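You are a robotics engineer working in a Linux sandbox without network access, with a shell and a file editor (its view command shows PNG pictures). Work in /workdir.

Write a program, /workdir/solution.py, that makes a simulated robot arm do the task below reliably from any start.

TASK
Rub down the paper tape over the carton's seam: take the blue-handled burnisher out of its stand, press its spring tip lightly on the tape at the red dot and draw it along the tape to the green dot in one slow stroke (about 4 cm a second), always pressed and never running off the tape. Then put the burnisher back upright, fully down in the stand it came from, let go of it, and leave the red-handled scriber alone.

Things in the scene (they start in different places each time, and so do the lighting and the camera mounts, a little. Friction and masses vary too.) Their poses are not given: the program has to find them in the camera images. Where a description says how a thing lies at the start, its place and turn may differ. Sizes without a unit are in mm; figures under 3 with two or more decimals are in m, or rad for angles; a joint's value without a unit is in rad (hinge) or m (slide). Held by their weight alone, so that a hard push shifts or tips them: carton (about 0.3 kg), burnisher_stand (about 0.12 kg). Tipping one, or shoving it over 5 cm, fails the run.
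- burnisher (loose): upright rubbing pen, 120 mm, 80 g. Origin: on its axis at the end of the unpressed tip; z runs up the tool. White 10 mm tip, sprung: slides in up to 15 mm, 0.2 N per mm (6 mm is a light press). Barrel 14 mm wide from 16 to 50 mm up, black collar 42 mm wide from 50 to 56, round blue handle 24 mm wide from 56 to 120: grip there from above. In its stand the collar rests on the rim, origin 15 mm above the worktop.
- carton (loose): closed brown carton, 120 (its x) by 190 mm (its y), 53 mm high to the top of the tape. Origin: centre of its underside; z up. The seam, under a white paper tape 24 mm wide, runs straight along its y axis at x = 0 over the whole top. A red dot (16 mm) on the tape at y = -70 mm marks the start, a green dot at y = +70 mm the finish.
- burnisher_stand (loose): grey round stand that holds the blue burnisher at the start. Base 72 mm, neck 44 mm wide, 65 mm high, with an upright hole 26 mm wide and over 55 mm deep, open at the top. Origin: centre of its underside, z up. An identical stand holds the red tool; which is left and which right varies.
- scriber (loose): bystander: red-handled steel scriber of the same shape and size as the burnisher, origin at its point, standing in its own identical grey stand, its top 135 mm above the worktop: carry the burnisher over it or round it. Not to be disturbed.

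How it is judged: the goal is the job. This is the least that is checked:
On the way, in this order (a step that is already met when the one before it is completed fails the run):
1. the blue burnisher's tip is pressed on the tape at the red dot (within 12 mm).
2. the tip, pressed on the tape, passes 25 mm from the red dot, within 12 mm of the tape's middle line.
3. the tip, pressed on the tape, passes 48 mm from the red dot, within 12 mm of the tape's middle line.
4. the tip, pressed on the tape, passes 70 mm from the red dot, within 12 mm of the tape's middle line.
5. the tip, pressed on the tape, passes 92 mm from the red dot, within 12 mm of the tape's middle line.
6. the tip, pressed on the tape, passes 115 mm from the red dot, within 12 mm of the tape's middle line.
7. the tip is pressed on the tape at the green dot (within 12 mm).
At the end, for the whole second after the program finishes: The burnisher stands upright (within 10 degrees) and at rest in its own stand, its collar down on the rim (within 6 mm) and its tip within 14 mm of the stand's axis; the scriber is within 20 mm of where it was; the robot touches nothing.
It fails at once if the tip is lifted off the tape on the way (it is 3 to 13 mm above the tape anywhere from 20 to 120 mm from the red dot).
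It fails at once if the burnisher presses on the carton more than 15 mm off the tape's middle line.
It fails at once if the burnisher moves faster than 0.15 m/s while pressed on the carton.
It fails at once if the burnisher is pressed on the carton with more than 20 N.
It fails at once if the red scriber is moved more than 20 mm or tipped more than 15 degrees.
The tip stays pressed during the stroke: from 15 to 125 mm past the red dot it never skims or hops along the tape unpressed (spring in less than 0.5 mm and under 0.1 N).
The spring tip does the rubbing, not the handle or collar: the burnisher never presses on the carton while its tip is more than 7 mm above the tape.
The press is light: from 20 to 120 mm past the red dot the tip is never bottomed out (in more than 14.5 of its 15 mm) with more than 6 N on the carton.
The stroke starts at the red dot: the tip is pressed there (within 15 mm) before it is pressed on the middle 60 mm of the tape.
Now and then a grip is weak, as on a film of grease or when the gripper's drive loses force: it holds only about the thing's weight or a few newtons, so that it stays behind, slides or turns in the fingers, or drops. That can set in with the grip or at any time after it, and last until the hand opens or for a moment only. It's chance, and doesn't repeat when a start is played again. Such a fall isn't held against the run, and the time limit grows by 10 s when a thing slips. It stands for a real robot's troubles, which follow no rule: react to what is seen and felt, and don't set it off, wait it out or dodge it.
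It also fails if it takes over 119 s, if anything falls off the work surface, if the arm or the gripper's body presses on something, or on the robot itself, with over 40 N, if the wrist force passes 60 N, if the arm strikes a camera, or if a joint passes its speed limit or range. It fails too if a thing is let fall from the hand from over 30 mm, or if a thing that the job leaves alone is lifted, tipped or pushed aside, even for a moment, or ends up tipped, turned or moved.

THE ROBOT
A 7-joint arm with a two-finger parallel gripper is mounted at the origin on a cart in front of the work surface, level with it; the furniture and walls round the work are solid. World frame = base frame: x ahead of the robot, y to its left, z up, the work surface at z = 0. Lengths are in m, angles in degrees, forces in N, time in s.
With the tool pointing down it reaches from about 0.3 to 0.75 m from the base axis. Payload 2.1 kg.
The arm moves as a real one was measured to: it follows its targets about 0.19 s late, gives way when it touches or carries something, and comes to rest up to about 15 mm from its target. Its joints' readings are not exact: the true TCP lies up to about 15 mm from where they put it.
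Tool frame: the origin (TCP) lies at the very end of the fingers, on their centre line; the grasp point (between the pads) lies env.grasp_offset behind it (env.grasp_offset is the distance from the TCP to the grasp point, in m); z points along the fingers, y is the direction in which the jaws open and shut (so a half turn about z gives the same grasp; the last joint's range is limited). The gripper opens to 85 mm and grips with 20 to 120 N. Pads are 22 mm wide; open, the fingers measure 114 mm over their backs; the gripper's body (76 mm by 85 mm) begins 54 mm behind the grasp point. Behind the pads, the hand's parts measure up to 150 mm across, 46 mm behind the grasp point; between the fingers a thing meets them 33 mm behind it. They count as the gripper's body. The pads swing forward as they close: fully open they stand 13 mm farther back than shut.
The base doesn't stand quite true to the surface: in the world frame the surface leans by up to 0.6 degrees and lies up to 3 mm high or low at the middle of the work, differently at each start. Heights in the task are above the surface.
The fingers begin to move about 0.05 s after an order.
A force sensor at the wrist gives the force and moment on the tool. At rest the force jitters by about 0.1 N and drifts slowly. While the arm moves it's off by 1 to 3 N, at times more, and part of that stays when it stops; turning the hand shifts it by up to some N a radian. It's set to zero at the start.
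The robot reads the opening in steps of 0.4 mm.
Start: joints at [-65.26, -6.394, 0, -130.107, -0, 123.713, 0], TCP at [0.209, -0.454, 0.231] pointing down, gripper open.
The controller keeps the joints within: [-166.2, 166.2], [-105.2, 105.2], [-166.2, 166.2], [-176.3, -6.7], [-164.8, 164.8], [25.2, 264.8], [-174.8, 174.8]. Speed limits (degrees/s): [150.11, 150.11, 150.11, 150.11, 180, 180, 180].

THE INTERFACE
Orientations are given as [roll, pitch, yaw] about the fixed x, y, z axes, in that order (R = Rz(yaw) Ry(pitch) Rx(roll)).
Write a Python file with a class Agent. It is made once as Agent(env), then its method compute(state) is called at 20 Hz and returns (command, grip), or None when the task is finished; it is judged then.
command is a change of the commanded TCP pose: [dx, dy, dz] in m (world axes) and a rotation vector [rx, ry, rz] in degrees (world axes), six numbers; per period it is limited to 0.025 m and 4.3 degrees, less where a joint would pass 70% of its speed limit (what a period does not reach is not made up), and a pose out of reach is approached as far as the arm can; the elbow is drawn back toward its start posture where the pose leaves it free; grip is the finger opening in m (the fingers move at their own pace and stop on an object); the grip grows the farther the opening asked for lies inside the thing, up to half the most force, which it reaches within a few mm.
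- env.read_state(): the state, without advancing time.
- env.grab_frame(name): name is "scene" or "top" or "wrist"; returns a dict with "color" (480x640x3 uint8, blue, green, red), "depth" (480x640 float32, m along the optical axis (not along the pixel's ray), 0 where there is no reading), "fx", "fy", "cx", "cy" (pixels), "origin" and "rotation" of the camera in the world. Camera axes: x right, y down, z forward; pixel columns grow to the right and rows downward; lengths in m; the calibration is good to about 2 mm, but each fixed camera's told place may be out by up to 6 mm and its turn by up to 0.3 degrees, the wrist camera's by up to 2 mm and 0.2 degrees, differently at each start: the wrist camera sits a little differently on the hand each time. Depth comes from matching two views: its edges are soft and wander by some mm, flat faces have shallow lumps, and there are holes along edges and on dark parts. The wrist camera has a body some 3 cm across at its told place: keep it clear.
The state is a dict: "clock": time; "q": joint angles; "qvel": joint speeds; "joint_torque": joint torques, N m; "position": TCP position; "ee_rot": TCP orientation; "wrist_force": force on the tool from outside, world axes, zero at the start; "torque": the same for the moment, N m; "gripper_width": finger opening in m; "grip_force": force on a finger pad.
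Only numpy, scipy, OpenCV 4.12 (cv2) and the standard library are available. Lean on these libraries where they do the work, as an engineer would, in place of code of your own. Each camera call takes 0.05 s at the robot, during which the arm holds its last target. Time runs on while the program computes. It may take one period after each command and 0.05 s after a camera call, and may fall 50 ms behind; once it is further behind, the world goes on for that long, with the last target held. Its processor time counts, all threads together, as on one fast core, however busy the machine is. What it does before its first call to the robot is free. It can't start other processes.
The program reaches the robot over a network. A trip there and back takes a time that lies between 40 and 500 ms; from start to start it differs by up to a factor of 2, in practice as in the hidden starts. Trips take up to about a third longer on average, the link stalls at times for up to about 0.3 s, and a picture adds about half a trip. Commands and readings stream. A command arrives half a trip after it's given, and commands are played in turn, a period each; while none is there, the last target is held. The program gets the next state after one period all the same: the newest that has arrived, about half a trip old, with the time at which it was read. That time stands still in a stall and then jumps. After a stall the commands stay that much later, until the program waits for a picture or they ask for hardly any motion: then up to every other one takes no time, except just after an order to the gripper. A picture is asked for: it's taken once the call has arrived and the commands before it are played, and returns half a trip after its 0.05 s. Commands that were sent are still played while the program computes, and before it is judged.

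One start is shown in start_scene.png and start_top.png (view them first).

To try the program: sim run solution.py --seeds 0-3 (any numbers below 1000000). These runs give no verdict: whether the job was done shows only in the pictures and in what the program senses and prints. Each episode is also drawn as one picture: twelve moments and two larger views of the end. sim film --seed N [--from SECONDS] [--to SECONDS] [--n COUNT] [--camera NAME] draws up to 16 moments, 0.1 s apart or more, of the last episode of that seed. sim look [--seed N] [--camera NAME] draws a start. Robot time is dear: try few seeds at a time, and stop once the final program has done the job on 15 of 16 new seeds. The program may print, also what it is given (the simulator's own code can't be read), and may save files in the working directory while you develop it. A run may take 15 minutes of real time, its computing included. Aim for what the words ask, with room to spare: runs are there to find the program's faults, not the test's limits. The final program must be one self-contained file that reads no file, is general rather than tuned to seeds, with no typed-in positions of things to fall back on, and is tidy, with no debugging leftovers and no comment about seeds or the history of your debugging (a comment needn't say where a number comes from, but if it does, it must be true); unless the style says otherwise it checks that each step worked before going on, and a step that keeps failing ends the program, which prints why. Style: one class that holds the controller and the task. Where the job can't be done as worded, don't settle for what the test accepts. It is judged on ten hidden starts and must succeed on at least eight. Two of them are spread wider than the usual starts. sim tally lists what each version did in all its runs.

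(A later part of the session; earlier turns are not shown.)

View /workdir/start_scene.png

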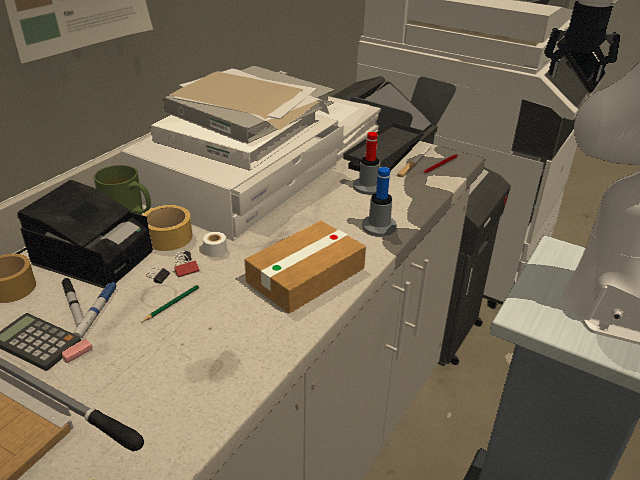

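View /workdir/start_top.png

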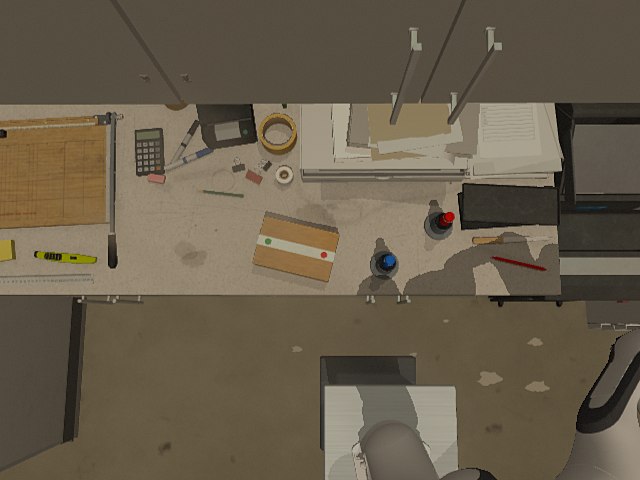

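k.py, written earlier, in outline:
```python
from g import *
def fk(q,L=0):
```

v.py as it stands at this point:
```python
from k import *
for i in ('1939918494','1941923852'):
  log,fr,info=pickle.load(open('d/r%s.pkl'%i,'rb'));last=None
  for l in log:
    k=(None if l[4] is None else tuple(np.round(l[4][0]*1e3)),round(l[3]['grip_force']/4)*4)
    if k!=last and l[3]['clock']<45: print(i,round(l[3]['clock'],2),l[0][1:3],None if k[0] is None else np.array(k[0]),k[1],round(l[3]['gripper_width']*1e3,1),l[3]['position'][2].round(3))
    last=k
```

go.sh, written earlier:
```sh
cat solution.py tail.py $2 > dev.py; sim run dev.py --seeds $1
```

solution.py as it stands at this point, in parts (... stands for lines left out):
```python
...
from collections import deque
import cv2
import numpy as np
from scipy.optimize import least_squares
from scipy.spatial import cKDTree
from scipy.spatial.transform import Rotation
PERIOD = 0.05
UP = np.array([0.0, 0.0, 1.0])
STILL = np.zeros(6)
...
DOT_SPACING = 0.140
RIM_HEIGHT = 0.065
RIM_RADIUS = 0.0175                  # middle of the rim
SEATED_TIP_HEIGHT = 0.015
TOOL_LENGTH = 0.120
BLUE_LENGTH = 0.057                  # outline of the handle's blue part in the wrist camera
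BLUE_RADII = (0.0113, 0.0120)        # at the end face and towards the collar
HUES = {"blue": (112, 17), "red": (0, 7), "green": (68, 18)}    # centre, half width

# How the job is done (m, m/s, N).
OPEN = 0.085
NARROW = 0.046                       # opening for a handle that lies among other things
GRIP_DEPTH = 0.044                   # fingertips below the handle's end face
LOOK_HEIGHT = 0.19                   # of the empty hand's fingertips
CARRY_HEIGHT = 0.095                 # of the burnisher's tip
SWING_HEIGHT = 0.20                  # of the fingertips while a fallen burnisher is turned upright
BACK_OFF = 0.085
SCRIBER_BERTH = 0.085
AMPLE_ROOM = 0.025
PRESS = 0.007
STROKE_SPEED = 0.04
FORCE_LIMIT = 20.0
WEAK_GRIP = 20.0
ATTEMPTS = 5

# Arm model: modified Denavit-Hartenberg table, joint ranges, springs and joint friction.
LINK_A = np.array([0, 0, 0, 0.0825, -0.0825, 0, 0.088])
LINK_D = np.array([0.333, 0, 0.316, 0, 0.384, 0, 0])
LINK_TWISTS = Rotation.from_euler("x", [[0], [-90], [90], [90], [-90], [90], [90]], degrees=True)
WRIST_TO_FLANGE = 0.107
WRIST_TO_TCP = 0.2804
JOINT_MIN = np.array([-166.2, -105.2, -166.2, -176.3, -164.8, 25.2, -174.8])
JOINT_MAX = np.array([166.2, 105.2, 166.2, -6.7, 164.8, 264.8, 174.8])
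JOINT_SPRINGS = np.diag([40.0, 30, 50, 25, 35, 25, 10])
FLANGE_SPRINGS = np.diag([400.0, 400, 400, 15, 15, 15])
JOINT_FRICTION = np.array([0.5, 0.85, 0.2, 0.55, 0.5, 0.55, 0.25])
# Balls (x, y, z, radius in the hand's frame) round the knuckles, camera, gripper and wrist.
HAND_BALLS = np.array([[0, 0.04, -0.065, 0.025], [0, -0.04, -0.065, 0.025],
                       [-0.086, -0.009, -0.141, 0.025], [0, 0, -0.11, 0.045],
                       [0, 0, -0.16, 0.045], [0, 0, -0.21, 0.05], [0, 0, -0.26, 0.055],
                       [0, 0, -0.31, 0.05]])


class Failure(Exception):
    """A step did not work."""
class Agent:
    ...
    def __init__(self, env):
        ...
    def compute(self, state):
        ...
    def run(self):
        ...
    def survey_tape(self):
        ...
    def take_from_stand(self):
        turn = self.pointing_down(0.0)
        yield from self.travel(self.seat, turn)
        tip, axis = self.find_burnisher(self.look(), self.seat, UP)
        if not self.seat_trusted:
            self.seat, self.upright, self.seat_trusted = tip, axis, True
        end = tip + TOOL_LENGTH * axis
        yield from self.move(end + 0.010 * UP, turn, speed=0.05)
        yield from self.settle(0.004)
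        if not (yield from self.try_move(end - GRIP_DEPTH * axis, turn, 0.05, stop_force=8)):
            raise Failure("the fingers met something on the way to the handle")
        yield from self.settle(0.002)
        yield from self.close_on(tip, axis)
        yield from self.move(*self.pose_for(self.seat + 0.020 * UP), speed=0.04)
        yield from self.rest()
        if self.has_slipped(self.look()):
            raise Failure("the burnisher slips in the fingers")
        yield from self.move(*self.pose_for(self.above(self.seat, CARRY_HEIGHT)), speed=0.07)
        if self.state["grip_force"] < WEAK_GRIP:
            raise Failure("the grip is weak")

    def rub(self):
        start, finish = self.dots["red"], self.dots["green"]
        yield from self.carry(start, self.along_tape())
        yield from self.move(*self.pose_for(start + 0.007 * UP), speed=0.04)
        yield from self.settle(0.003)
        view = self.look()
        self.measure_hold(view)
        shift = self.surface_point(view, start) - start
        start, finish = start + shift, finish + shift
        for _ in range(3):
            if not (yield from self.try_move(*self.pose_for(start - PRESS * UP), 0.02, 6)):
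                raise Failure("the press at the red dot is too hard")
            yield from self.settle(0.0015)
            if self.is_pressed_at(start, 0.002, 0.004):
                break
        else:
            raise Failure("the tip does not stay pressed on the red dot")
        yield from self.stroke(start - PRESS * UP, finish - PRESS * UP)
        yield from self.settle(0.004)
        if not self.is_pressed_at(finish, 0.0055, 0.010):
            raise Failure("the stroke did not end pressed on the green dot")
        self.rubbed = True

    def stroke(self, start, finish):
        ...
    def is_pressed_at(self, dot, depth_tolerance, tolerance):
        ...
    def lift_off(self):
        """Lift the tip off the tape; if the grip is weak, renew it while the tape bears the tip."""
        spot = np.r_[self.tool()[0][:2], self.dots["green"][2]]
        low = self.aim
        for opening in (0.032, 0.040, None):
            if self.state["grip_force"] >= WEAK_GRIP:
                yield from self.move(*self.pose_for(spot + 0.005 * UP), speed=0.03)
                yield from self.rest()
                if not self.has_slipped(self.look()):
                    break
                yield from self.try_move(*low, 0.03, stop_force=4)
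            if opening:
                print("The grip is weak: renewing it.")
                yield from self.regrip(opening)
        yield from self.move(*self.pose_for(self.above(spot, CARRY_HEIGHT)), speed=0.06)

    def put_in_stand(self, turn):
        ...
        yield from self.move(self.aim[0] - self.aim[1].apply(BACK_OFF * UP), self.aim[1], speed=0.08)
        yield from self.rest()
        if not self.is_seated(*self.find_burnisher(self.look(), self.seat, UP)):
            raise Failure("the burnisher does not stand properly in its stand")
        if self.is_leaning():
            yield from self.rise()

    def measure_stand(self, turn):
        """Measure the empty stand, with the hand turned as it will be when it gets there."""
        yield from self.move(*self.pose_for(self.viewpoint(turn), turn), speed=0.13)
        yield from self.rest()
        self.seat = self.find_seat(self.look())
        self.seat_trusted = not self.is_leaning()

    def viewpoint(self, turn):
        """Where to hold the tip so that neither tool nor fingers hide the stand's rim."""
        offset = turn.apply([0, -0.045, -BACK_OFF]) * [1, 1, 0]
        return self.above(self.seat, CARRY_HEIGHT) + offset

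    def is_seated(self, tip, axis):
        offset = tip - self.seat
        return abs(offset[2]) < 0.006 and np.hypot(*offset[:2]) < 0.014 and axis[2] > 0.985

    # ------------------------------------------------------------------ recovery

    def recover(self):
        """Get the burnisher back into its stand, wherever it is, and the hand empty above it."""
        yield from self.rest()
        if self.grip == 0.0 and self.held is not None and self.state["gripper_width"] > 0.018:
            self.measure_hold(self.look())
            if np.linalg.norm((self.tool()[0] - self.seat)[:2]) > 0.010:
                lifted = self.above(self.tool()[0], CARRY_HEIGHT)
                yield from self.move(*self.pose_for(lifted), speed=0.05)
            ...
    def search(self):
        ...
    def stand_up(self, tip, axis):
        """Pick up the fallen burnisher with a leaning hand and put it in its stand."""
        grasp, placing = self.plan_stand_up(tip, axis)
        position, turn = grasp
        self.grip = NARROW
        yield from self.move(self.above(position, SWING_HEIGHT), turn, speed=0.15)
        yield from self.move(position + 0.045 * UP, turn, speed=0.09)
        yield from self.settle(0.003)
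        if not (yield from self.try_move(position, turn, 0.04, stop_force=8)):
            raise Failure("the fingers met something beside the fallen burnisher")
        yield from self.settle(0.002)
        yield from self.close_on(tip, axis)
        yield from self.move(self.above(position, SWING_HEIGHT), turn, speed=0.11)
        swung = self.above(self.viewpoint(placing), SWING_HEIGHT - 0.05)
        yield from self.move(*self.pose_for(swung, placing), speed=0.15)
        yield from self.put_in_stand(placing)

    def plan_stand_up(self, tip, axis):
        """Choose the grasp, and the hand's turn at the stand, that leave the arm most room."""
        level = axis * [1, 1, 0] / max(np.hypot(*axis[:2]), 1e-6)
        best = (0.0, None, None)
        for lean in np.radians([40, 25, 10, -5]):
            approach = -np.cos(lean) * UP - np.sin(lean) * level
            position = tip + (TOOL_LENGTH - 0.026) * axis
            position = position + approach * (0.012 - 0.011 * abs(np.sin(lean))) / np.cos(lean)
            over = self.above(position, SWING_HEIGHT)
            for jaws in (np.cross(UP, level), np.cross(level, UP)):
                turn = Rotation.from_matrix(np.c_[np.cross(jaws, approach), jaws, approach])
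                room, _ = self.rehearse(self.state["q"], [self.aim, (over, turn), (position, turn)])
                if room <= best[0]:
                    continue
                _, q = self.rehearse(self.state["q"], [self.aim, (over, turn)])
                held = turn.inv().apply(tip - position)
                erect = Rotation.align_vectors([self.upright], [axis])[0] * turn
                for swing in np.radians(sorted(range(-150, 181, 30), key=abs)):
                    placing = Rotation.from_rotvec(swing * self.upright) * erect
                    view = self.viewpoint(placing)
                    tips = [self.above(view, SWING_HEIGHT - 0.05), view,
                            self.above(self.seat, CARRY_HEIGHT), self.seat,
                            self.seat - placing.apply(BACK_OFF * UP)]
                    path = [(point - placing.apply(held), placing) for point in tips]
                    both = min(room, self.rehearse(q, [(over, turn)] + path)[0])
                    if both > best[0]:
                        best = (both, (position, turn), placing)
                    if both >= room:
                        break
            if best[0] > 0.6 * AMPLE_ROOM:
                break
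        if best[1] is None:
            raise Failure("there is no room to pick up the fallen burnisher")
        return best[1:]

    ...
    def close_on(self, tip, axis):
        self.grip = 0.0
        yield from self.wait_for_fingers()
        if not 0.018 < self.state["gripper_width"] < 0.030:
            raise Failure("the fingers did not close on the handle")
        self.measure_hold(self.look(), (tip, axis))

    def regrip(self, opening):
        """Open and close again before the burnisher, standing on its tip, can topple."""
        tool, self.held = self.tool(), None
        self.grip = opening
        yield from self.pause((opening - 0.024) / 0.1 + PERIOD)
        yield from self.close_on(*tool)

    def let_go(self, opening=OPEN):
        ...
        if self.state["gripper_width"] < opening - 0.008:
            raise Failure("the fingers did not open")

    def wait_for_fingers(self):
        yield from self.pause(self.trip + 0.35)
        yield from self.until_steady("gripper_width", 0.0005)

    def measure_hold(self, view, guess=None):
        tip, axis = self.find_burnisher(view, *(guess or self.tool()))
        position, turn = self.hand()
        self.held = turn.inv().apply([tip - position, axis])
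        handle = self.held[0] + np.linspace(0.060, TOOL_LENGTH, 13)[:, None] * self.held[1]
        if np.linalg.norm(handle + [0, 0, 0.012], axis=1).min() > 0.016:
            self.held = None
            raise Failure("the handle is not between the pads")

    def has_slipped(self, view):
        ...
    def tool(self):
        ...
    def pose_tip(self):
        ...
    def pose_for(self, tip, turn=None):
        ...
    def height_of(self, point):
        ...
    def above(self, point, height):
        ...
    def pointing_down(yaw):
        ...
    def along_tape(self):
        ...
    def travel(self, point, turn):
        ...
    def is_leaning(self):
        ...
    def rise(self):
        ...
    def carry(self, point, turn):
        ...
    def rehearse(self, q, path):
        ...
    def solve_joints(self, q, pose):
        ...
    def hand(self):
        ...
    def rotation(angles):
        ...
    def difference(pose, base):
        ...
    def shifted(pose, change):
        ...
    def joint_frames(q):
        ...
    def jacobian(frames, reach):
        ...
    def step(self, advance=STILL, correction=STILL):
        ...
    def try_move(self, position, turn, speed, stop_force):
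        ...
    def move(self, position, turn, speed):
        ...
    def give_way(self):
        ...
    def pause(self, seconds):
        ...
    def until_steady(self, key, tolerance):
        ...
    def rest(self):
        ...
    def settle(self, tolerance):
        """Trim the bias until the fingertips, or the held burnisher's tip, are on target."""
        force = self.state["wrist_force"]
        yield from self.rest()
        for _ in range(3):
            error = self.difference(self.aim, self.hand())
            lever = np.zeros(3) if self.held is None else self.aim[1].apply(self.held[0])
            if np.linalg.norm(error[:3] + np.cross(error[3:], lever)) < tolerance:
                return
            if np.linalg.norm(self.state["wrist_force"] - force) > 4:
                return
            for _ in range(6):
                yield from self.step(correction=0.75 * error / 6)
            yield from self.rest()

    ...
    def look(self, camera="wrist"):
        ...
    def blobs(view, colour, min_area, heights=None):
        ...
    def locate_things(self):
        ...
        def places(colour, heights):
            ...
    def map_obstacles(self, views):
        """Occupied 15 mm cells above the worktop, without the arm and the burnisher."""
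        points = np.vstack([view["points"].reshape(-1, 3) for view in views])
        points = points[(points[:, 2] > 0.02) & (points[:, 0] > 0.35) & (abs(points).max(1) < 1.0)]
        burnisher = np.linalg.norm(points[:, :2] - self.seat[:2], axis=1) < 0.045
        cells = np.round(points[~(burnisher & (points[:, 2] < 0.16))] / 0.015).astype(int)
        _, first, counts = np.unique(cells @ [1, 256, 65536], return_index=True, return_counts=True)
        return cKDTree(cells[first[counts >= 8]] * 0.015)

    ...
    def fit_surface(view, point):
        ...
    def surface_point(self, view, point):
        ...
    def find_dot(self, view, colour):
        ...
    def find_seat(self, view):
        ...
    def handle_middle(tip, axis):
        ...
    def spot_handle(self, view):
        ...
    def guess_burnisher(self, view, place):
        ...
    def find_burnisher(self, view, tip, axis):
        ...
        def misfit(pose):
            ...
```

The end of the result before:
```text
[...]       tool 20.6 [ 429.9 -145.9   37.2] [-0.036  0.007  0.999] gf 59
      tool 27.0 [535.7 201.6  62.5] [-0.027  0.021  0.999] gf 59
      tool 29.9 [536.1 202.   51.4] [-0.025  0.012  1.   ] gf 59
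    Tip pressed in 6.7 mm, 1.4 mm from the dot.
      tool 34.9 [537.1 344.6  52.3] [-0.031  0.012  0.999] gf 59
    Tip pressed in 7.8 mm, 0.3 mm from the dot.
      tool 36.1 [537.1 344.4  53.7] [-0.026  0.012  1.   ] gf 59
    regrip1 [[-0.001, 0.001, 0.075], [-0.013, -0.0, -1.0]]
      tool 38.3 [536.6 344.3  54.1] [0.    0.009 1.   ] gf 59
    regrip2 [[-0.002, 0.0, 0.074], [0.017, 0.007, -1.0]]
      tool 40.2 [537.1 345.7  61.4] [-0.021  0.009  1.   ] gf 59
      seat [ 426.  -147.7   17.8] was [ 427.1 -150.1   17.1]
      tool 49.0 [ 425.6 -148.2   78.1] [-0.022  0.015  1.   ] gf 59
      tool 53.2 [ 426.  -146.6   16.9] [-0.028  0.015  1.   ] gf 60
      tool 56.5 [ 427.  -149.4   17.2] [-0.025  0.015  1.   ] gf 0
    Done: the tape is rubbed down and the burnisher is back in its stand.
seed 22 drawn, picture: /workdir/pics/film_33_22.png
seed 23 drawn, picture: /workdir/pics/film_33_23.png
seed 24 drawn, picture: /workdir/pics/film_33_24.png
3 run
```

```bash
cd /workdir; rm d/r*; python3 - <<'E'
s=open('/workdir/solution.py').read()
def rep(a,b):
    global s
    assert s.count(a)==1,a
    s=s.replace(a,b)
rep("WEAK_GRIP = 20.0","WEAK_GRIP = 10.0                     # pad force below which the burnisher may slide")
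rep("CARRY_HEIGHT = 0.095 ","CARRY_HEIGHT = 0.087 ")
rep("""        for _ in range(3):
            if not (yield from self.try_move(*self.pose_for(start - PRESS""","""        for opening in REGRIP_OPENINGS + (None, None):
            if not (yield from self.try_move(*self.pose_for(start - PRESS""")
rep("""            if self.is_pressed_at(start, 0.002, 0.004):
                break
""","""            if opening and self.state["grip_force"] < WEAK_GRIP:
                yield from self.regrip(opening)
            elif self.is_pressed_at(start, 0.0025, 0.005):
                break
""")
rep("for opening in (0.032, 0.040, None):","for opening in REGRIP_OPENINGS + (None,):")
rep("""                print("The grip is weak: renewing it.")
""","")
rep("""        tool, self.held = self.tool(), None
""","""        print("The grip is weak: renewing it.")
        tool, self.held = self.tool(), None
""")
rep("GRIP_DEPTH =","REGRIP_OPENINGS = (0.032, 0.040)\nGRIP_DEPTH =")
rep("""        burnisher = np.linalg.norm(points[:, :2] - self.seat[:2], axis=1) < 0.045
        cells = np.round(points[~(burnisher & (points[:, 2] < 0.16))] / 0.015).astype(int)
""","""        burnisher = ((np.linalg.norm(points[:, :2] - self.seat[:2], axis=1) < 0.045)
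                     & (points[:, 2] > RIM_HEIGHT) & (points[:, 2] < 0.16))
        cells = np.round(points[~burnisher] / 0.015).astype(int)
""")
open('/workdir/solution.py','w').write(s)
E
(cat inj.py; echo "WHERE='rub';WHEN=11") > i1.py; sh go.sh 30-33 i1.py | grep -v "peaks\|printed"
```

```text
seed 30: ran (36.25 s, 0.5 s of it while the program computed)
    ID 2023913534
      tool 10.2 [ 436.5 -174.    19.7] [-0.016  0.024  1.   ] gf 0
      tool 17.0 [ 435.8 -172.3   19.7] [-0.017  0.004  1.   ] gf 59
      tool 18.8 [ 440.2 -171.4   40. ] [-0.026  0.018  1.   ] gf 59
    At 20.9 s: the burnisher fell from the fingers.
      tool 25.0 [454.2 -81.5  32.9] [ 0.11   0.983 -0.146] gf 0
      tool 25.4 [454.2 -81.5  32.6] [ 0.108  0.984 -0.142] gf 0
    At 25.4 s: there is no room to pick up the fallen burnisher.
      tool 28.1 [454.2 -81.4  32.9] [ 0.11   0.983 -0.147] gf 0
      tool 28.5 [454.2 -81.5  32.6] [ 0.109  0.984 -0.144] gf 0
    At 28.5 s: there is no room to pick up the fallen burnisher.
      tool 31.1 [454.5 -81.4  32.4] [ 0.107  0.984 -0.142] gf 0
      tool 31.6 [454.6 -81.5  32.1] [ 0.105  0.985 -0.137] gf 0
    At 31.6 s: there is no room to pick up the fallen burnisher.
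      tool 34.3 [454.3 -81.5  32.4] [ 0.108  0.984 -0.141] gf 0
      tool 34.7 [454.2 -81.5  32.2] [ 0.109  0.984 -0.138] gf 0
    At 34.7 s: there is no room to pick up the fallen burnisher.
    Giving up after 5 attempts, for the reasons above.
seed 31: ran (57.44 s, 0.26 s of it while the program computed)
    ID 2023852146
      tool 12.0 [492.7 -98.9  21. ] [-0.037  0.012  0.999] gf 0
      tool 17.9 [491.1 -96.1  20.6] [-0.03   0.006  1.   ] gf 59
      tool 19.6 [494.2 -96.8  40.9] [-0.039  0.006  0.999] gf 59
    At 21.7 s: the burnisher fell from the fingers.
      tool 27.7 [507.3 -25.3  32.5] [ 0.402 -0.909 -0.112] gf 0
      tool 28.2 [507.6 -25.2  31.7] [ 0.4   -0.911 -0.103] gf 0
      plan 0.37 [-0.17  0.39 -0.91] [ 0.36 -0.88 -0.3 ] [-0.09  0.29 -0.95]
      tool 39.4 [505.6 -30.4  30.9] [ 0.409 -0.903 -0.131] gf 61
    At 46.5 s: the wrist camera does not show the stand's rim.
      tool 47.7 [419.5 -45.9  85.6] [-0.026  0.01   1.   ] gf 61
    At 49.9 s: the wrist camera does not show the stand's rim.
      tool 50.8 [420.8 -43.8  89.8] [-0.037  0.02   0.999] gf 61
    At 53.0 s: the wrist camera does not show the stand's rim.
      tool 54.0 [421.6 -43.   90. ] [-0.039  0.013  0.999] gf 61
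    At 56.0 s: the wrist camera does not show the stand's rim.
    Giving up after 5 attempts, for the reasons above.
seed 32: stopped at 119.01 s: out of time (119.01 s, 1.06 s of it while the program computed)
    ID 2023872320
      tool 12.4 [505.2 -71.6  23.2] [-0.022  0.019  1.   ] gf 0
      tool 18.3 [503.7 -70.5  22.7] [-0.02   0.003  1.   ] gf 59
      tool 20.0 [509.1 -69.8  43.4] [-0.029  0.011  1.   ] gf 59
    At 22.3 s: the burnisher fell from the fingers.
      tool 26.5 [464.4  -0.5  35.7] [-0.408  0.9   -0.151] gf 0
      tool 26.9 [ 4.645e+02 -4.000e-01  3.610e+01] [-0.409  0.899 -0.155] gf 0
      plan 0.78 [ 0.07 -0.16 -0.98] [ 0.08  1.   -0.04] [ 0.02 -0.04 -1.  ]
    At 36.5 s: the blue patch does not look like the burnisher's handle.
      tool 41.7 [462.    2.   36.8] [-0.363  0.918 -0.161] gf 0
      tool 42.1 [462.1   1.9  36.3] [-0.364  0.918 -0.155] gf 0
      plan 0.94 [ 0.06 -0.16 -0.98] [ 0.13  0.99 -0.03] [ 0.02 -0.04 -1.  ]
    At 50.6 s: the blue patch does not look like the burnisher's handle.
      tool 55.2 [458.7   0.6  35.9] [-0.295  0.944 -0.151] gf 0
      tool 55.7 [458.5   0.7  36.7] [-0.293  0.943 -0.157] gf 0
      plan 1.35 [ 0.05 -0.17 -0.98] [ 0.2   0.98 -0.03] [ 0.02 -0.04 -1.  ]
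      tool 61.9 [459.8  -7.9   2.4] [-0.274  0.94   0.204] gf 59
      seat [497.2 -74.5  16.6] was [505.2 -71.6  23.2]
      tool 72.7 [ 491.1 -107.4   98.4] [0.071 0.393 0.917] gf 59
      tool 79.4 [495.8 -75.6  77.8] [-0.015  0.025  1.   ] gf 59
      tool 84.5 [496.1 -75.5  15.5] [-0.021  0.029  0.999] gf 59
      tool 87.8 [492.7 -77.2  11.1] [0.014 0.067 0.998] gf 0
      tool 100.9 [502.9 -75.9  23. ] [-0.022  0.021  1.   ] gf 0
      tool 106.9 [501.9 -73.1  22.8] [-0.019  0.003  1.   ] gf 59
      tool 108.7 [505.2 -73.3  43.2] [-0.029  0.012  1.   ] gf 59
      tool 113.8 [452.5 147.3  64.7] [-0.021  0.019  1.   ] gf 59
      tool 115.5 [452.3 147.   51.9] [-0.019  0.016  1.   ] gf 59
    Tip pressed in 6.7 mm, 1.3 mm from the dot.
seed 33: ran (61.47 s, 0.42 s of it while the program computed)
    ID 2023851950
      tool 12.9 [446.  -76.2  18.5] [-0.003  0.017  1.   ] gf 0
      tool 20.2 [444.7 -73.6  19. ] [0.    0.006 1.   ] gf 59
      tool 22.3 [448.3 -72.1  38.9] [-0.01   0.009  1.   ] gf 59
    At 24.6 s: the burnisher fell from the fingers.
      tool 29.3 [463.5  17.1  30.4] [ 0.142  0.981 -0.131] gf 0
      tool 29.9 [463.6  17.1  30.6] [ 0.142  0.981 -0.133] gf 0
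      plan 0.98 [-0.02 -0.17 -0.98] [ 0.61  0.79 -0.05] [-0.02 -0.05 -1.  ]
      tool 40.2 [464.1  18.5  24.1] [ 0.167  0.984 -0.06 ] gf 59
    At 48.0 s: the wrist camera does not show the stand's rim.
      tool 49.2 [ 433.3 -180.    94.7] [0.053 0.11  0.993] gf 59
    At 51.5 s: the wrist camera does not show the stand's rim.
      tool 52.6 [ 438.5 -169.7   92.8] [-0.012  0.025  1.   ] gf 59
    At 56.5 s: the wrist camera does not show the stand's rim.
      tool 57.7 [ 432.2 -167.7   98.4] [-0.025  0.017  1.   ] gf 59
    At 59.9 s: the wrist camera does not show the stand's rim.
    Giving up after 5 attempts, for the reasons above.
seed 30 drawn, picture: /workdir/pics/film_37_30.png
seed 31 drawn, picture: /workdir/pics/film_37_31.png
seed 32 drawn, picture: /workdir/pics/film_37_32.png
seed 33 drawn, picture: /workdir/pics/film_37_33.png
4 run
```

```bash
cd /workdir; cat > v.py <<'E'
from k import *
rows=[]
for i,ks in (('2023852146',(-9,-8,-7)),('2023851950',(-9,-8,-7)),('2023913534',(-1,-1,0))):
  log,fr,info=pickle.load(open('d/r%s.pkl'%i,'rb'));print([round(f['st']['clock'],1) for f in fr])
  rows.append(np.hstack([fr[k]['color'] for k in ks]))
cv2.imwrite('a.png',np.vstack(rows))
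E
python3 v.py
```

View /workdir/a.png

View /workdir/pics/film_37_32.png

```text
[0.3, 0.8, 6.5, 8.8, 12.0, 17.9, 19.6, 25.5, 27.7, 28.2, 39.4, 46.5, 47.7, 49.9, 50.8, 53.0, 54.0, 56.0]
[0.4, 1.0, 7.6, 10.5, 12.9, 20.2, 22.3, 28.8, 29.3, 29.9, 40.2, 48.0, 49.2, 51.5, 52.6, 56.5, 57.7, 59.9]
[0.3, 0.7, 5.4, 7.5, 10.2, 17.0, 18.8, 24.6, 25.0, 25.4, 27.7, 28.1, 28.5, 30.8, 31.1, 31.6, 33.9, 34.3, 34.7]
```

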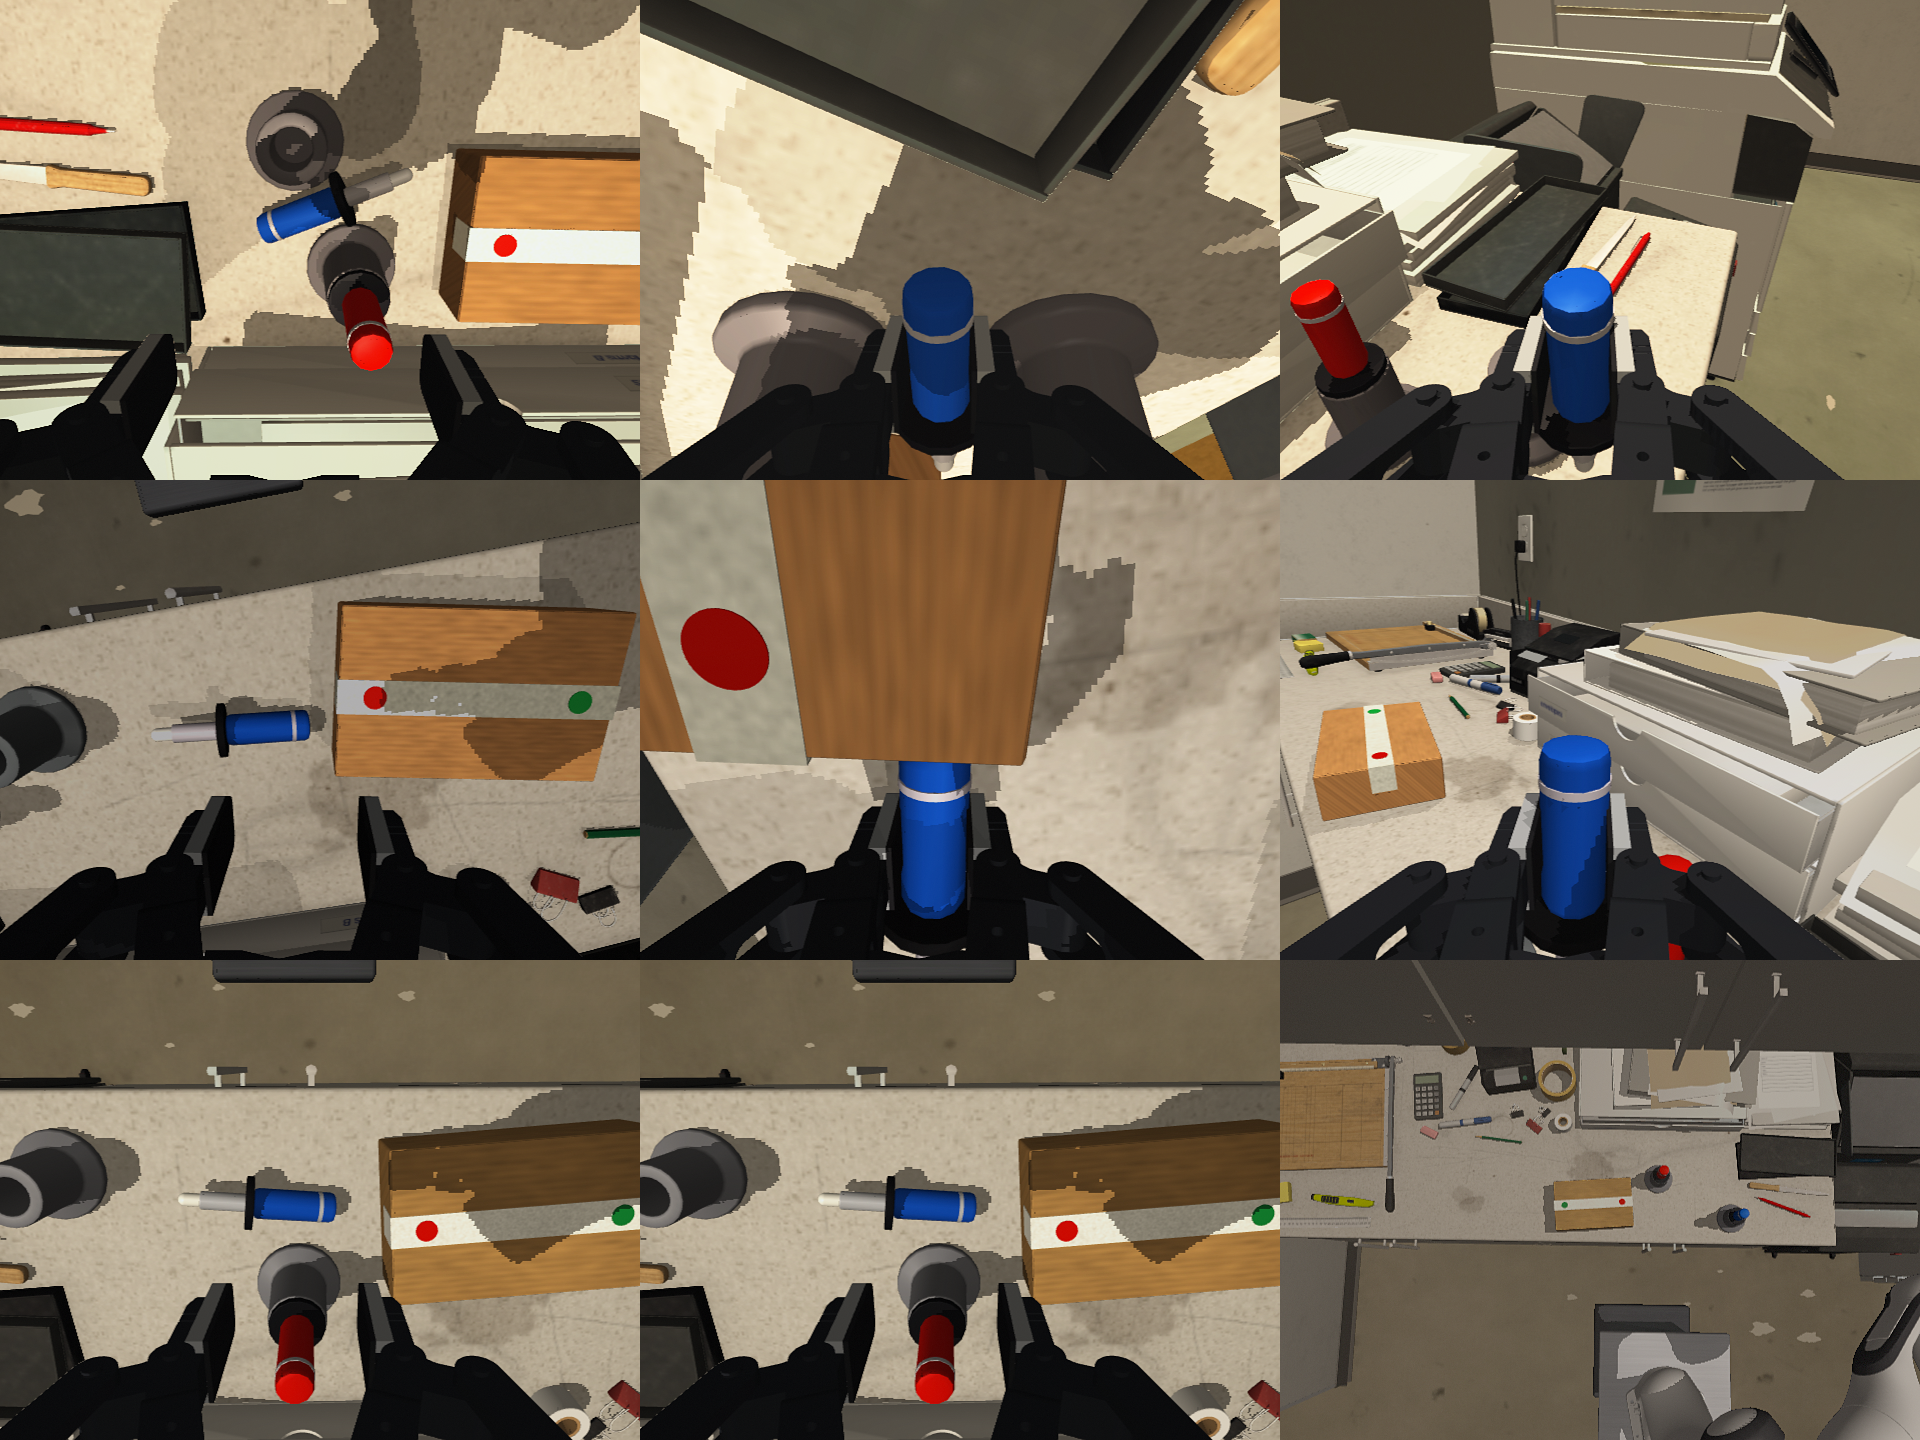

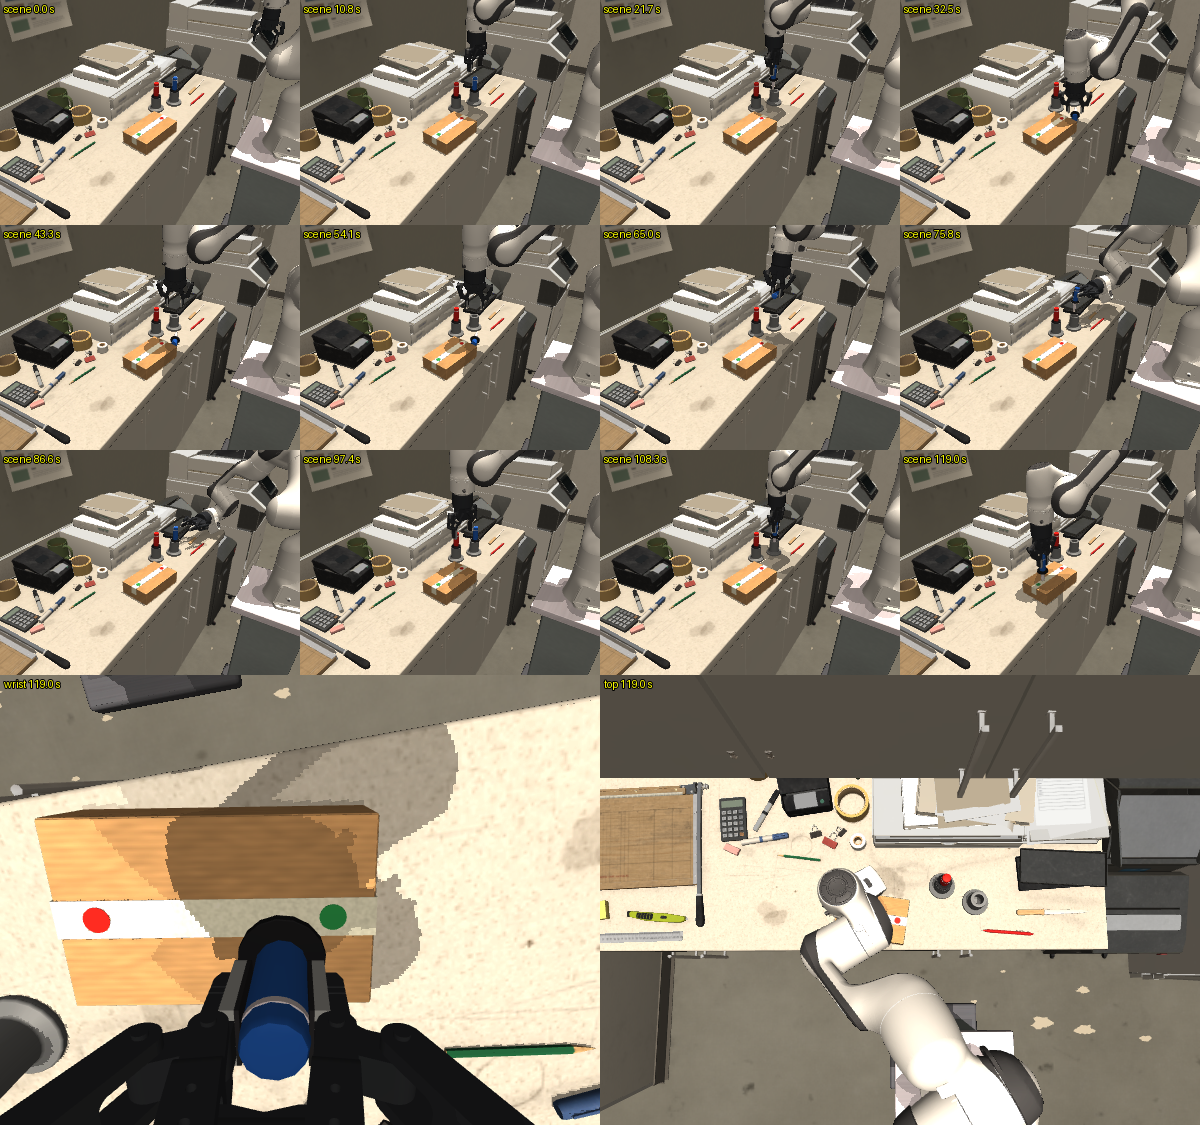

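```bash
cd /workdir; rm d/r*; python3 - <<'E'
s=open('/workdir/solution.py').read()
def rep(a,b):
    global s
    assert s.count(a)==1,a
    s=s.replace(a,b)
a=s.index("    def measure_stand"); b=s.index("    def is_seated")
s=s[:a]+'''    def measure_stand(self, turn):
        """Measure the empty stand, with the hand turned much as it will be when it gets there."""
        placing = self.pose_for(self.above(self.seat, CARRY_HEIGHT), turn)
        yield from self.move(*self.viewpoint(placing), speed=0.12)
        yield from self.rest()
        self.seat = self.find_seat(self.look())
        yield from self.move(*self.pose_for(self.above(self.seat, CARRY_HEIGHT), turn), speed=0.1)
        self.seat_trusted = not self.is_leaning()

    def viewpoint(self, placing):
        """A pose near one above the stand, from which neither tool nor fingers hide the rim."""
        position, turn = placing
        position = position + turn.apply([0, -0.06, -BACK_OFF]) * [1, 1, 0]
        for _ in range(9):
            sight = turn.inv().apply(self.above(self.seat, RIM_HEIGHT) - position) - CAMERA
            if np.arctan2(sight[0], sight[2]) < CLEAR_SIGHT:
                break
            turn = turn * Rotation.from_euler("y", 5, degrees=True)
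        return position, turn

'''+s[b:]
rep("# Balls (x, y, z","CAMERA = np.array([-0.086, -0.009, -0.141])      # the wrist camera in the hand's frame\nCLEAR_SIGHT = np.radians(26)         # it sees past the fingers up to this angle from their axis\n# Balls (x, y, z")
rep("[-0.086, -0.009, -0.141, 0.025]","[*CAMERA, 0.025]")
rep("""        yield from self.close_on(tip, axis)
        yield from self.move(*self.pose_for(self.seat + 0.020""","""        yield from self.close_on(tip, axis)
        self.measure_hold(self.look())
        yield from self.move(*self.pose_for(self.seat + 0.020""")
rep("""        self.measure_hold(self.look(), (tip, axis))
""","""        self.note_hold(tip, axis)
""")
rep("""        yield from self.close_on(*tool)
""","""        yield from self.close_on(*tool)
        self.measure_hold(self.look())
""")
rep("""    def measure_hold(self, view, guess=None):
        tip, axis = self.find_burnisher(view, *(guess or self.tool()))
        position, turn = self.hand()
        self.held = turn.inv().apply([tip - position, axis])
""","""    def note_hold(self, tip, axis):
        position, turn = self.hand()
        self.held = turn.inv().apply([tip - position, axis])

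    def measure_hold(self, view):
        self.note_hold(*self.find_burnisher(view, *self.tool()))
""")
rep("""        swung = self.above(self.viewpoint(placing), SWING_HEIGHT - 0.05)
        yield from self.move(*self.pose_for(swung, placing), speed=0.15)
""","""        yield from self.rest()
        self.measure_hold(self.look())
        position, turn = self.viewpoint(self.pose_for(self.above(self.seat, CARRY_HEIGHT), placing))
        yield from self.move(self.above(position, SWING_HEIGHT), turn, speed=0.15)
""")
a=s.index("                    view = self.viewpoint(placing)"); b=s.index("                    both = min(")
s=s[:a]+'''                    seated = self.seat - placing.apply(held)
                    hovering = (seated + (CARRY_HEIGHT - SEATED_TIP_HEIGHT) * UP, placing)
                    view = self.viewpoint(hovering)
                    path = [(self.above(view[0], SWING_HEIGHT), view[1]), view, hovering,
                            (seated, placing), (seated - placing.apply(BACK_OFF * UP), placing)]
'''+s[b:]
rep("SWING_HEIGHT = 0.20 ","SWING_HEIGHT = 0.22 ")
open('/workdir/solution.py','w').write(s)
E
sh go.sh 31-34 i1.py | grep -v "printed"
```

```text
seed 31: ran (122.34 s, 0.32 s of it while the program computed)
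  peaks (forces smoothed over 0.04 s; joint_speed as a share of its limit): {'wrist_N': 2.98, 'joint_speed': 0.37}
    ID 2088649046
      tool 12.0 [492.7 -98.9  21. ] [-0.036  0.011  0.999] gf 0
      tool 17.9 [491.1 -96.1  20.6] [-0.03   0.006  1.   ] gf 59
      tool 19.7 [494.3 -96.7  40.9] [-0.04   0.005  0.999] gf 59
    At 21.9 s: the burnisher fell from the fingers.
      tool 27.6 [509.9 -24.5  31.1] [ 0.371 -0.924 -0.096] gf 0
      tool 28.0 [510.3 -24.2  31.8] [ 0.367 -0.924 -0.104] gf 0
      plan 0.33 [-0.16  0.39 -0.91] [ 0.33 -0.89 -0.3 ] [-0.08  0.3  -0.95]
    At 40.1 s: the burnisher fell from the fingers.
      tool 44.8 [515.1 -37.5  30.9] [ 0.355 -0.926 -0.13 ] gf 0
      tool 45.3 [514.9 -37.6  31. ] [ 0.357 -0.925 -0.131] gf 0
      plan 0.16 [-0.15  0.39 -0.91] [ 0.32 -0.9  -0.28] [-0.06  0.27 -0.96]
      tool 54.6 [518.6 -34.2 242.8] [ 0.324 -0.938 -0.123] gf 58
      seat [ 488.1 -101.8   22.8] was [492.7 -98.9  21. ]
      tool 65.9 [ 488.5 -101.9   82.6] [-0.037  0.001  0.999] gf 59
      tool 71.0 [ 488.3 -102.    21.7] [-0.037  0.003  0.999] gf 59
      tool 73.9 [488.2 -95.3  20.2] [ 0.009 -0.065  0.998] gf 0
      tool 85.8 [ 488.9 -108.4   21. ] [-0.037  0.013  0.999] gf 0
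      tool 92.0 [ 487.3 -105.9   20.5] [-0.03   0.005  1.   ] gf 59
      tool 93.8 [ 491.6 -106.    41.7] [-0.044  0.005  0.999] gf 59
      tool 97.8 [556.6  38.1  64.3] [-0.031  0.008  0.999] gf 59
      tool 100.6 [557.7  36.3  52.8] [-0.039  0.014  0.999] gf 59
    Tip pressed in 6.2 mm, 0.5 mm from the dot.
      tool 105.8 [562.8 175.8  52.7] [-0.047  0.015  0.999] gf 59
    Tip pressed in 7.2 mm, 1.6 mm from the dot.
      tool 107.5 [564.3 174.2  61.8] [-0.048  0.017  0.999] gf 59
      tool 113.3 [ 489.4 -109.    79.6] [-0.037  0.015  0.999] gf 59
      tool 117.5 [ 488.5 -108.5   20.5] [-0.036  0.015  0.999] gf 59
      tool 120.8 [ 490.5 -110.6   20.9] [-0.039  0.015  0.999] gf 0
    Done: the tape is rubbed down and the burnisher is back in its stand.
seed 32: ran (96.34 s, 0.45 s of it while the program computed)
  peaks (forces smoothed over 0.04 s; joint_speed as a share of its limit): {'wrist_N': 7.56, 'joint_speed': 0.33}
    ID 2088687420
      tool 12.7 [505.4 -71.7  23.3] [-0.025  0.021  0.999] gf 0
      tool 19.7 [503.5 -69.7  22.9] [-0.021  0.001  1.   ] gf 59
      tool 21.4 [508.1 -69.5  43.3] [-0.031  0.013  0.999] gf 59
    At 23.6 s: the burnisher fell from the fingers.
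      tool 27.3 [462.2  -1.2  35.9] [-0.376  0.914 -0.153] gf 0
      tool 27.8 [462.2  -1.3  35.4] [-0.376  0.914 -0.149] gf 0
      plan 1.16 [ 0.07 -0.16 -0.98] [ 0.12  0.99 -0.04] [-0.02  0.05  1.  ]
      tool 41.4 [456.9  13.7 256.2] [-0.367  0.9   -0.237] gf 59
      seat [493.9 -72.8  10.9] was [505.4 -71.7  23.3]
      tool 53.9 [493.8 -74.2  72.9] [-0.02   0.026  0.999] gf 59
      tool 57.6 [492.9 -72.8  16.7] [-0.02   0.024  1.   ] gf 59
    At 59.1 s: the burnisher did not go fully down into its stand.
      tool 60.4 [494.2 -72.4  79.9] [-0.024  0.017  1.   ] gf 59
      seat [493.1 -72.3   9.1] was [493.9 -72.8  10.9]
      tool 65.6 [493.3 -70.9  70. ] [-0.021  0.016  1.   ] gf 59
      tool 70.1 [492.8 -72.3  16.6] [-0.019  0.029  0.999] gf 59
    At 71.6 s: the burnisher did not go fully down into its stand.
      tool 72.9 [493.7 -72.3  75.8] [-0.029  0.018  0.999] gf 59
      seat [493.  -72.3   8.5] was [493.1 -72.3   9.1]
      tool 78.2 [493.1 -72.1  67. ] [-0.024  0.024  0.999] gf 59
      tool 81.7 [492.6 -72.9  16.5] [-0.021  0.033  0.999] gf 59
    At 83.2 s: the burnisher did not go fully down into its stand.
      tool 84.5 [493.4 -72.3  75.2] [-0.027  0.017  0.999] gf 59
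      seat [493.2 -72.3   8.5] was [493.  -72.3   8.5]
      tool 89.6 [493.4 -71.5  67.2] [-0.025  0.02   0.999] gf 59
      tool 93.1 [492.8 -73.   16.5] [-0.021  0.033  0.999] gf 59
    At 94.6 s: the burnisher did not go fully down into its stand.
    Giving up after 5 attempts, for the reasons above.
seed 33: stopped at 119.01 s: out of time (119.01 s, 0.19 s of it while the program computed)
  peaks (forces smoothed over 0.04 s; joint_speed as a share of its limit): {'wrist_N': 10.08, 'joint_speed': 0.49}
    ID 2088706650
      tool 14.8 [445.9 -76.7  18.6] [-0.003  0.02   1.   ] gf 0
      tool 22.4 [444.5 -74.1  19.1] [ 0. -0.  1.] gf 59
      tool 24.3 [448.1 -73.7  39.1] [-0.01   0.011  1.   ] gf 59
    At 26.7 s: the burnisher fell from the fingers.
      tool 31.6 [454.6  15.8  31.3] [ 0.02   0.989 -0.144] gf 0
      tool 32.3 [454.6  15.9  31.1] [ 0.019  0.99  -0.141] gf 0
      plan 0.75 [-0.   -0.17 -0.98] [ 0.87  0.49 -0.04] [-0.03 -0.04 -1.  ]
      tool 47.1 [456.6  26.7 249.7] [ 0.032  0.98  -0.196] gf 59
      seat [445.1 -74.8  16. ] was [445.9 -76.7  18.6]
      tool 61.2 [444.5 -76.6  75.8] [-0.001  0.033  0.999] gf 59
      tool 64.6 [442.3 -77.2  46.6] [-0.006  0.034  0.999] gf 59
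    At 65.4 s: the burnisher did not go fully down into its stand.
      tool 67.6 [440.9 -78.4  82.5] [0.01  0.031 0.999] gf 59
      seat [448.7 -75.4  15.8] was [445.1 -74.8  16. ]
      tool 77.3 [447.4 -76.3  75.3] [0.009 0.034 0.999] gf 59
      tool 87.0 [446.6 -74.6  16.9] [0.017 0.038 0.999] gf 59
      tool 90.6 [446.6 -70.6  13.7] [0.041 0.027 0.999] gf 0
      tool 107.1 [455.7 -78.2  18.5] [-0.003  0.017  1.   ] gf 0
      tool 114.0 [454.3 -77.5  18.8] [0.001 0.009 1.   ] gf 59
      tool 116.0 [456.9 -75.8  39. ] [-0.011  0.013  1.   ] gf 59
seed 34: ran (114.69 s, 0.51 s of it while the program computed)
  peaks (forces smoothed over 0.04 s; joint_speed as a share of its limit): {'wrist_N': 3.41, 'joint_speed': 0.39}
    ID 2088723232
      tool 11.9 [542.5  40.3  17.5] [-0.016  0.011  1.   ] gf 0
      tool 19.1 [540.3  41.6  17.6] [-0.01  -0.003  1.   ] gf 59
      tool 20.9 [544.9  41.7  37.5] [-0.02   0.002  1.   ] gf 59
    At 23.1 s: the burnisher fell from the fingers.
      tool 28.6 [536.4  87.7  30. ] [-0.141  0.98  -0.137] gf 0
      tool 29.0 [536.4  87.7  29.4] [-0.141  0.981 -0.131] gf 0
      plan 1.35 [ 0.02 -0.17 -0.98] [ 0.78  0.63 -0.04] [-0.02 -0.04 -1.  ]
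      tool 41.7 [536.2  94.8 249.4] [-0.106  0.974 -0.201] gf 58
      seat [533.5  38.1  12. ] was [542.5  40.3  17.5]
      tool 54.9 [531.1  38.6  66.6] [0.002 0.027 1.   ] gf 59
      tool 60.4 [534.  39.  12.] [-0.017  0.012  1.   ] gf 59
      tool 63.5 [531.8  40.1   7.9] [0.028 0.038 0.999] gf 0
      tool 77.8 [546.5  34.8  17.6] [-0.02   0.012  1.   ] gf 0
      tool 84.8 [543.8  36.2  17.7] [-0.007 -0.002  1.   ] gf 59
      tool 86.5 [548.8  36.4  37.6] [-0.025  0.004  1.   ] gf 59
      tool 90.8 [484.5 237.7  58.7] [-0.017  0.008  1.   ] gf 59
      tool 92.5 [484.4 237.3  47.8] [-0.015  0.009  1.   ] gf 59
    Tip pressed in 6.4 mm, 1.1 mm from the dot.
      tool 97.6 [468.3 377.9  47.4] [-0.02   0.005  1.   ] gf 59
    Tip pressed in 7.7 mm, 1.0 mm from the dot.
      tool 99.0 [470.9 379.3  56.2] [-0.03   0.008  1.   ] gf 59
      tool 106.2 [547.7  36.3  76.8] [-0.023  0.008  1.   ] gf 59
      tool 110.0 [545.6  35.7  17.5] [-0.012  0.006  1.   ] gf 59
      tool 113.2 [548.1  33.3  17.7] [-0.021  0.014  1.   ] gf 0
    Done: the tape is rubbed down and the burnisher is back in its stand.
seed 31 drawn, picture: /workdir/pics/film_41_31.png
seed 32 drawn, picture: /workdir/pics/film_41_32.png
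seed 33 drawn, picture: /workdir/pics/film_41_33.png
seed 34 drawn, picture: /workdir/pics/film_41_34.png
4 run
```

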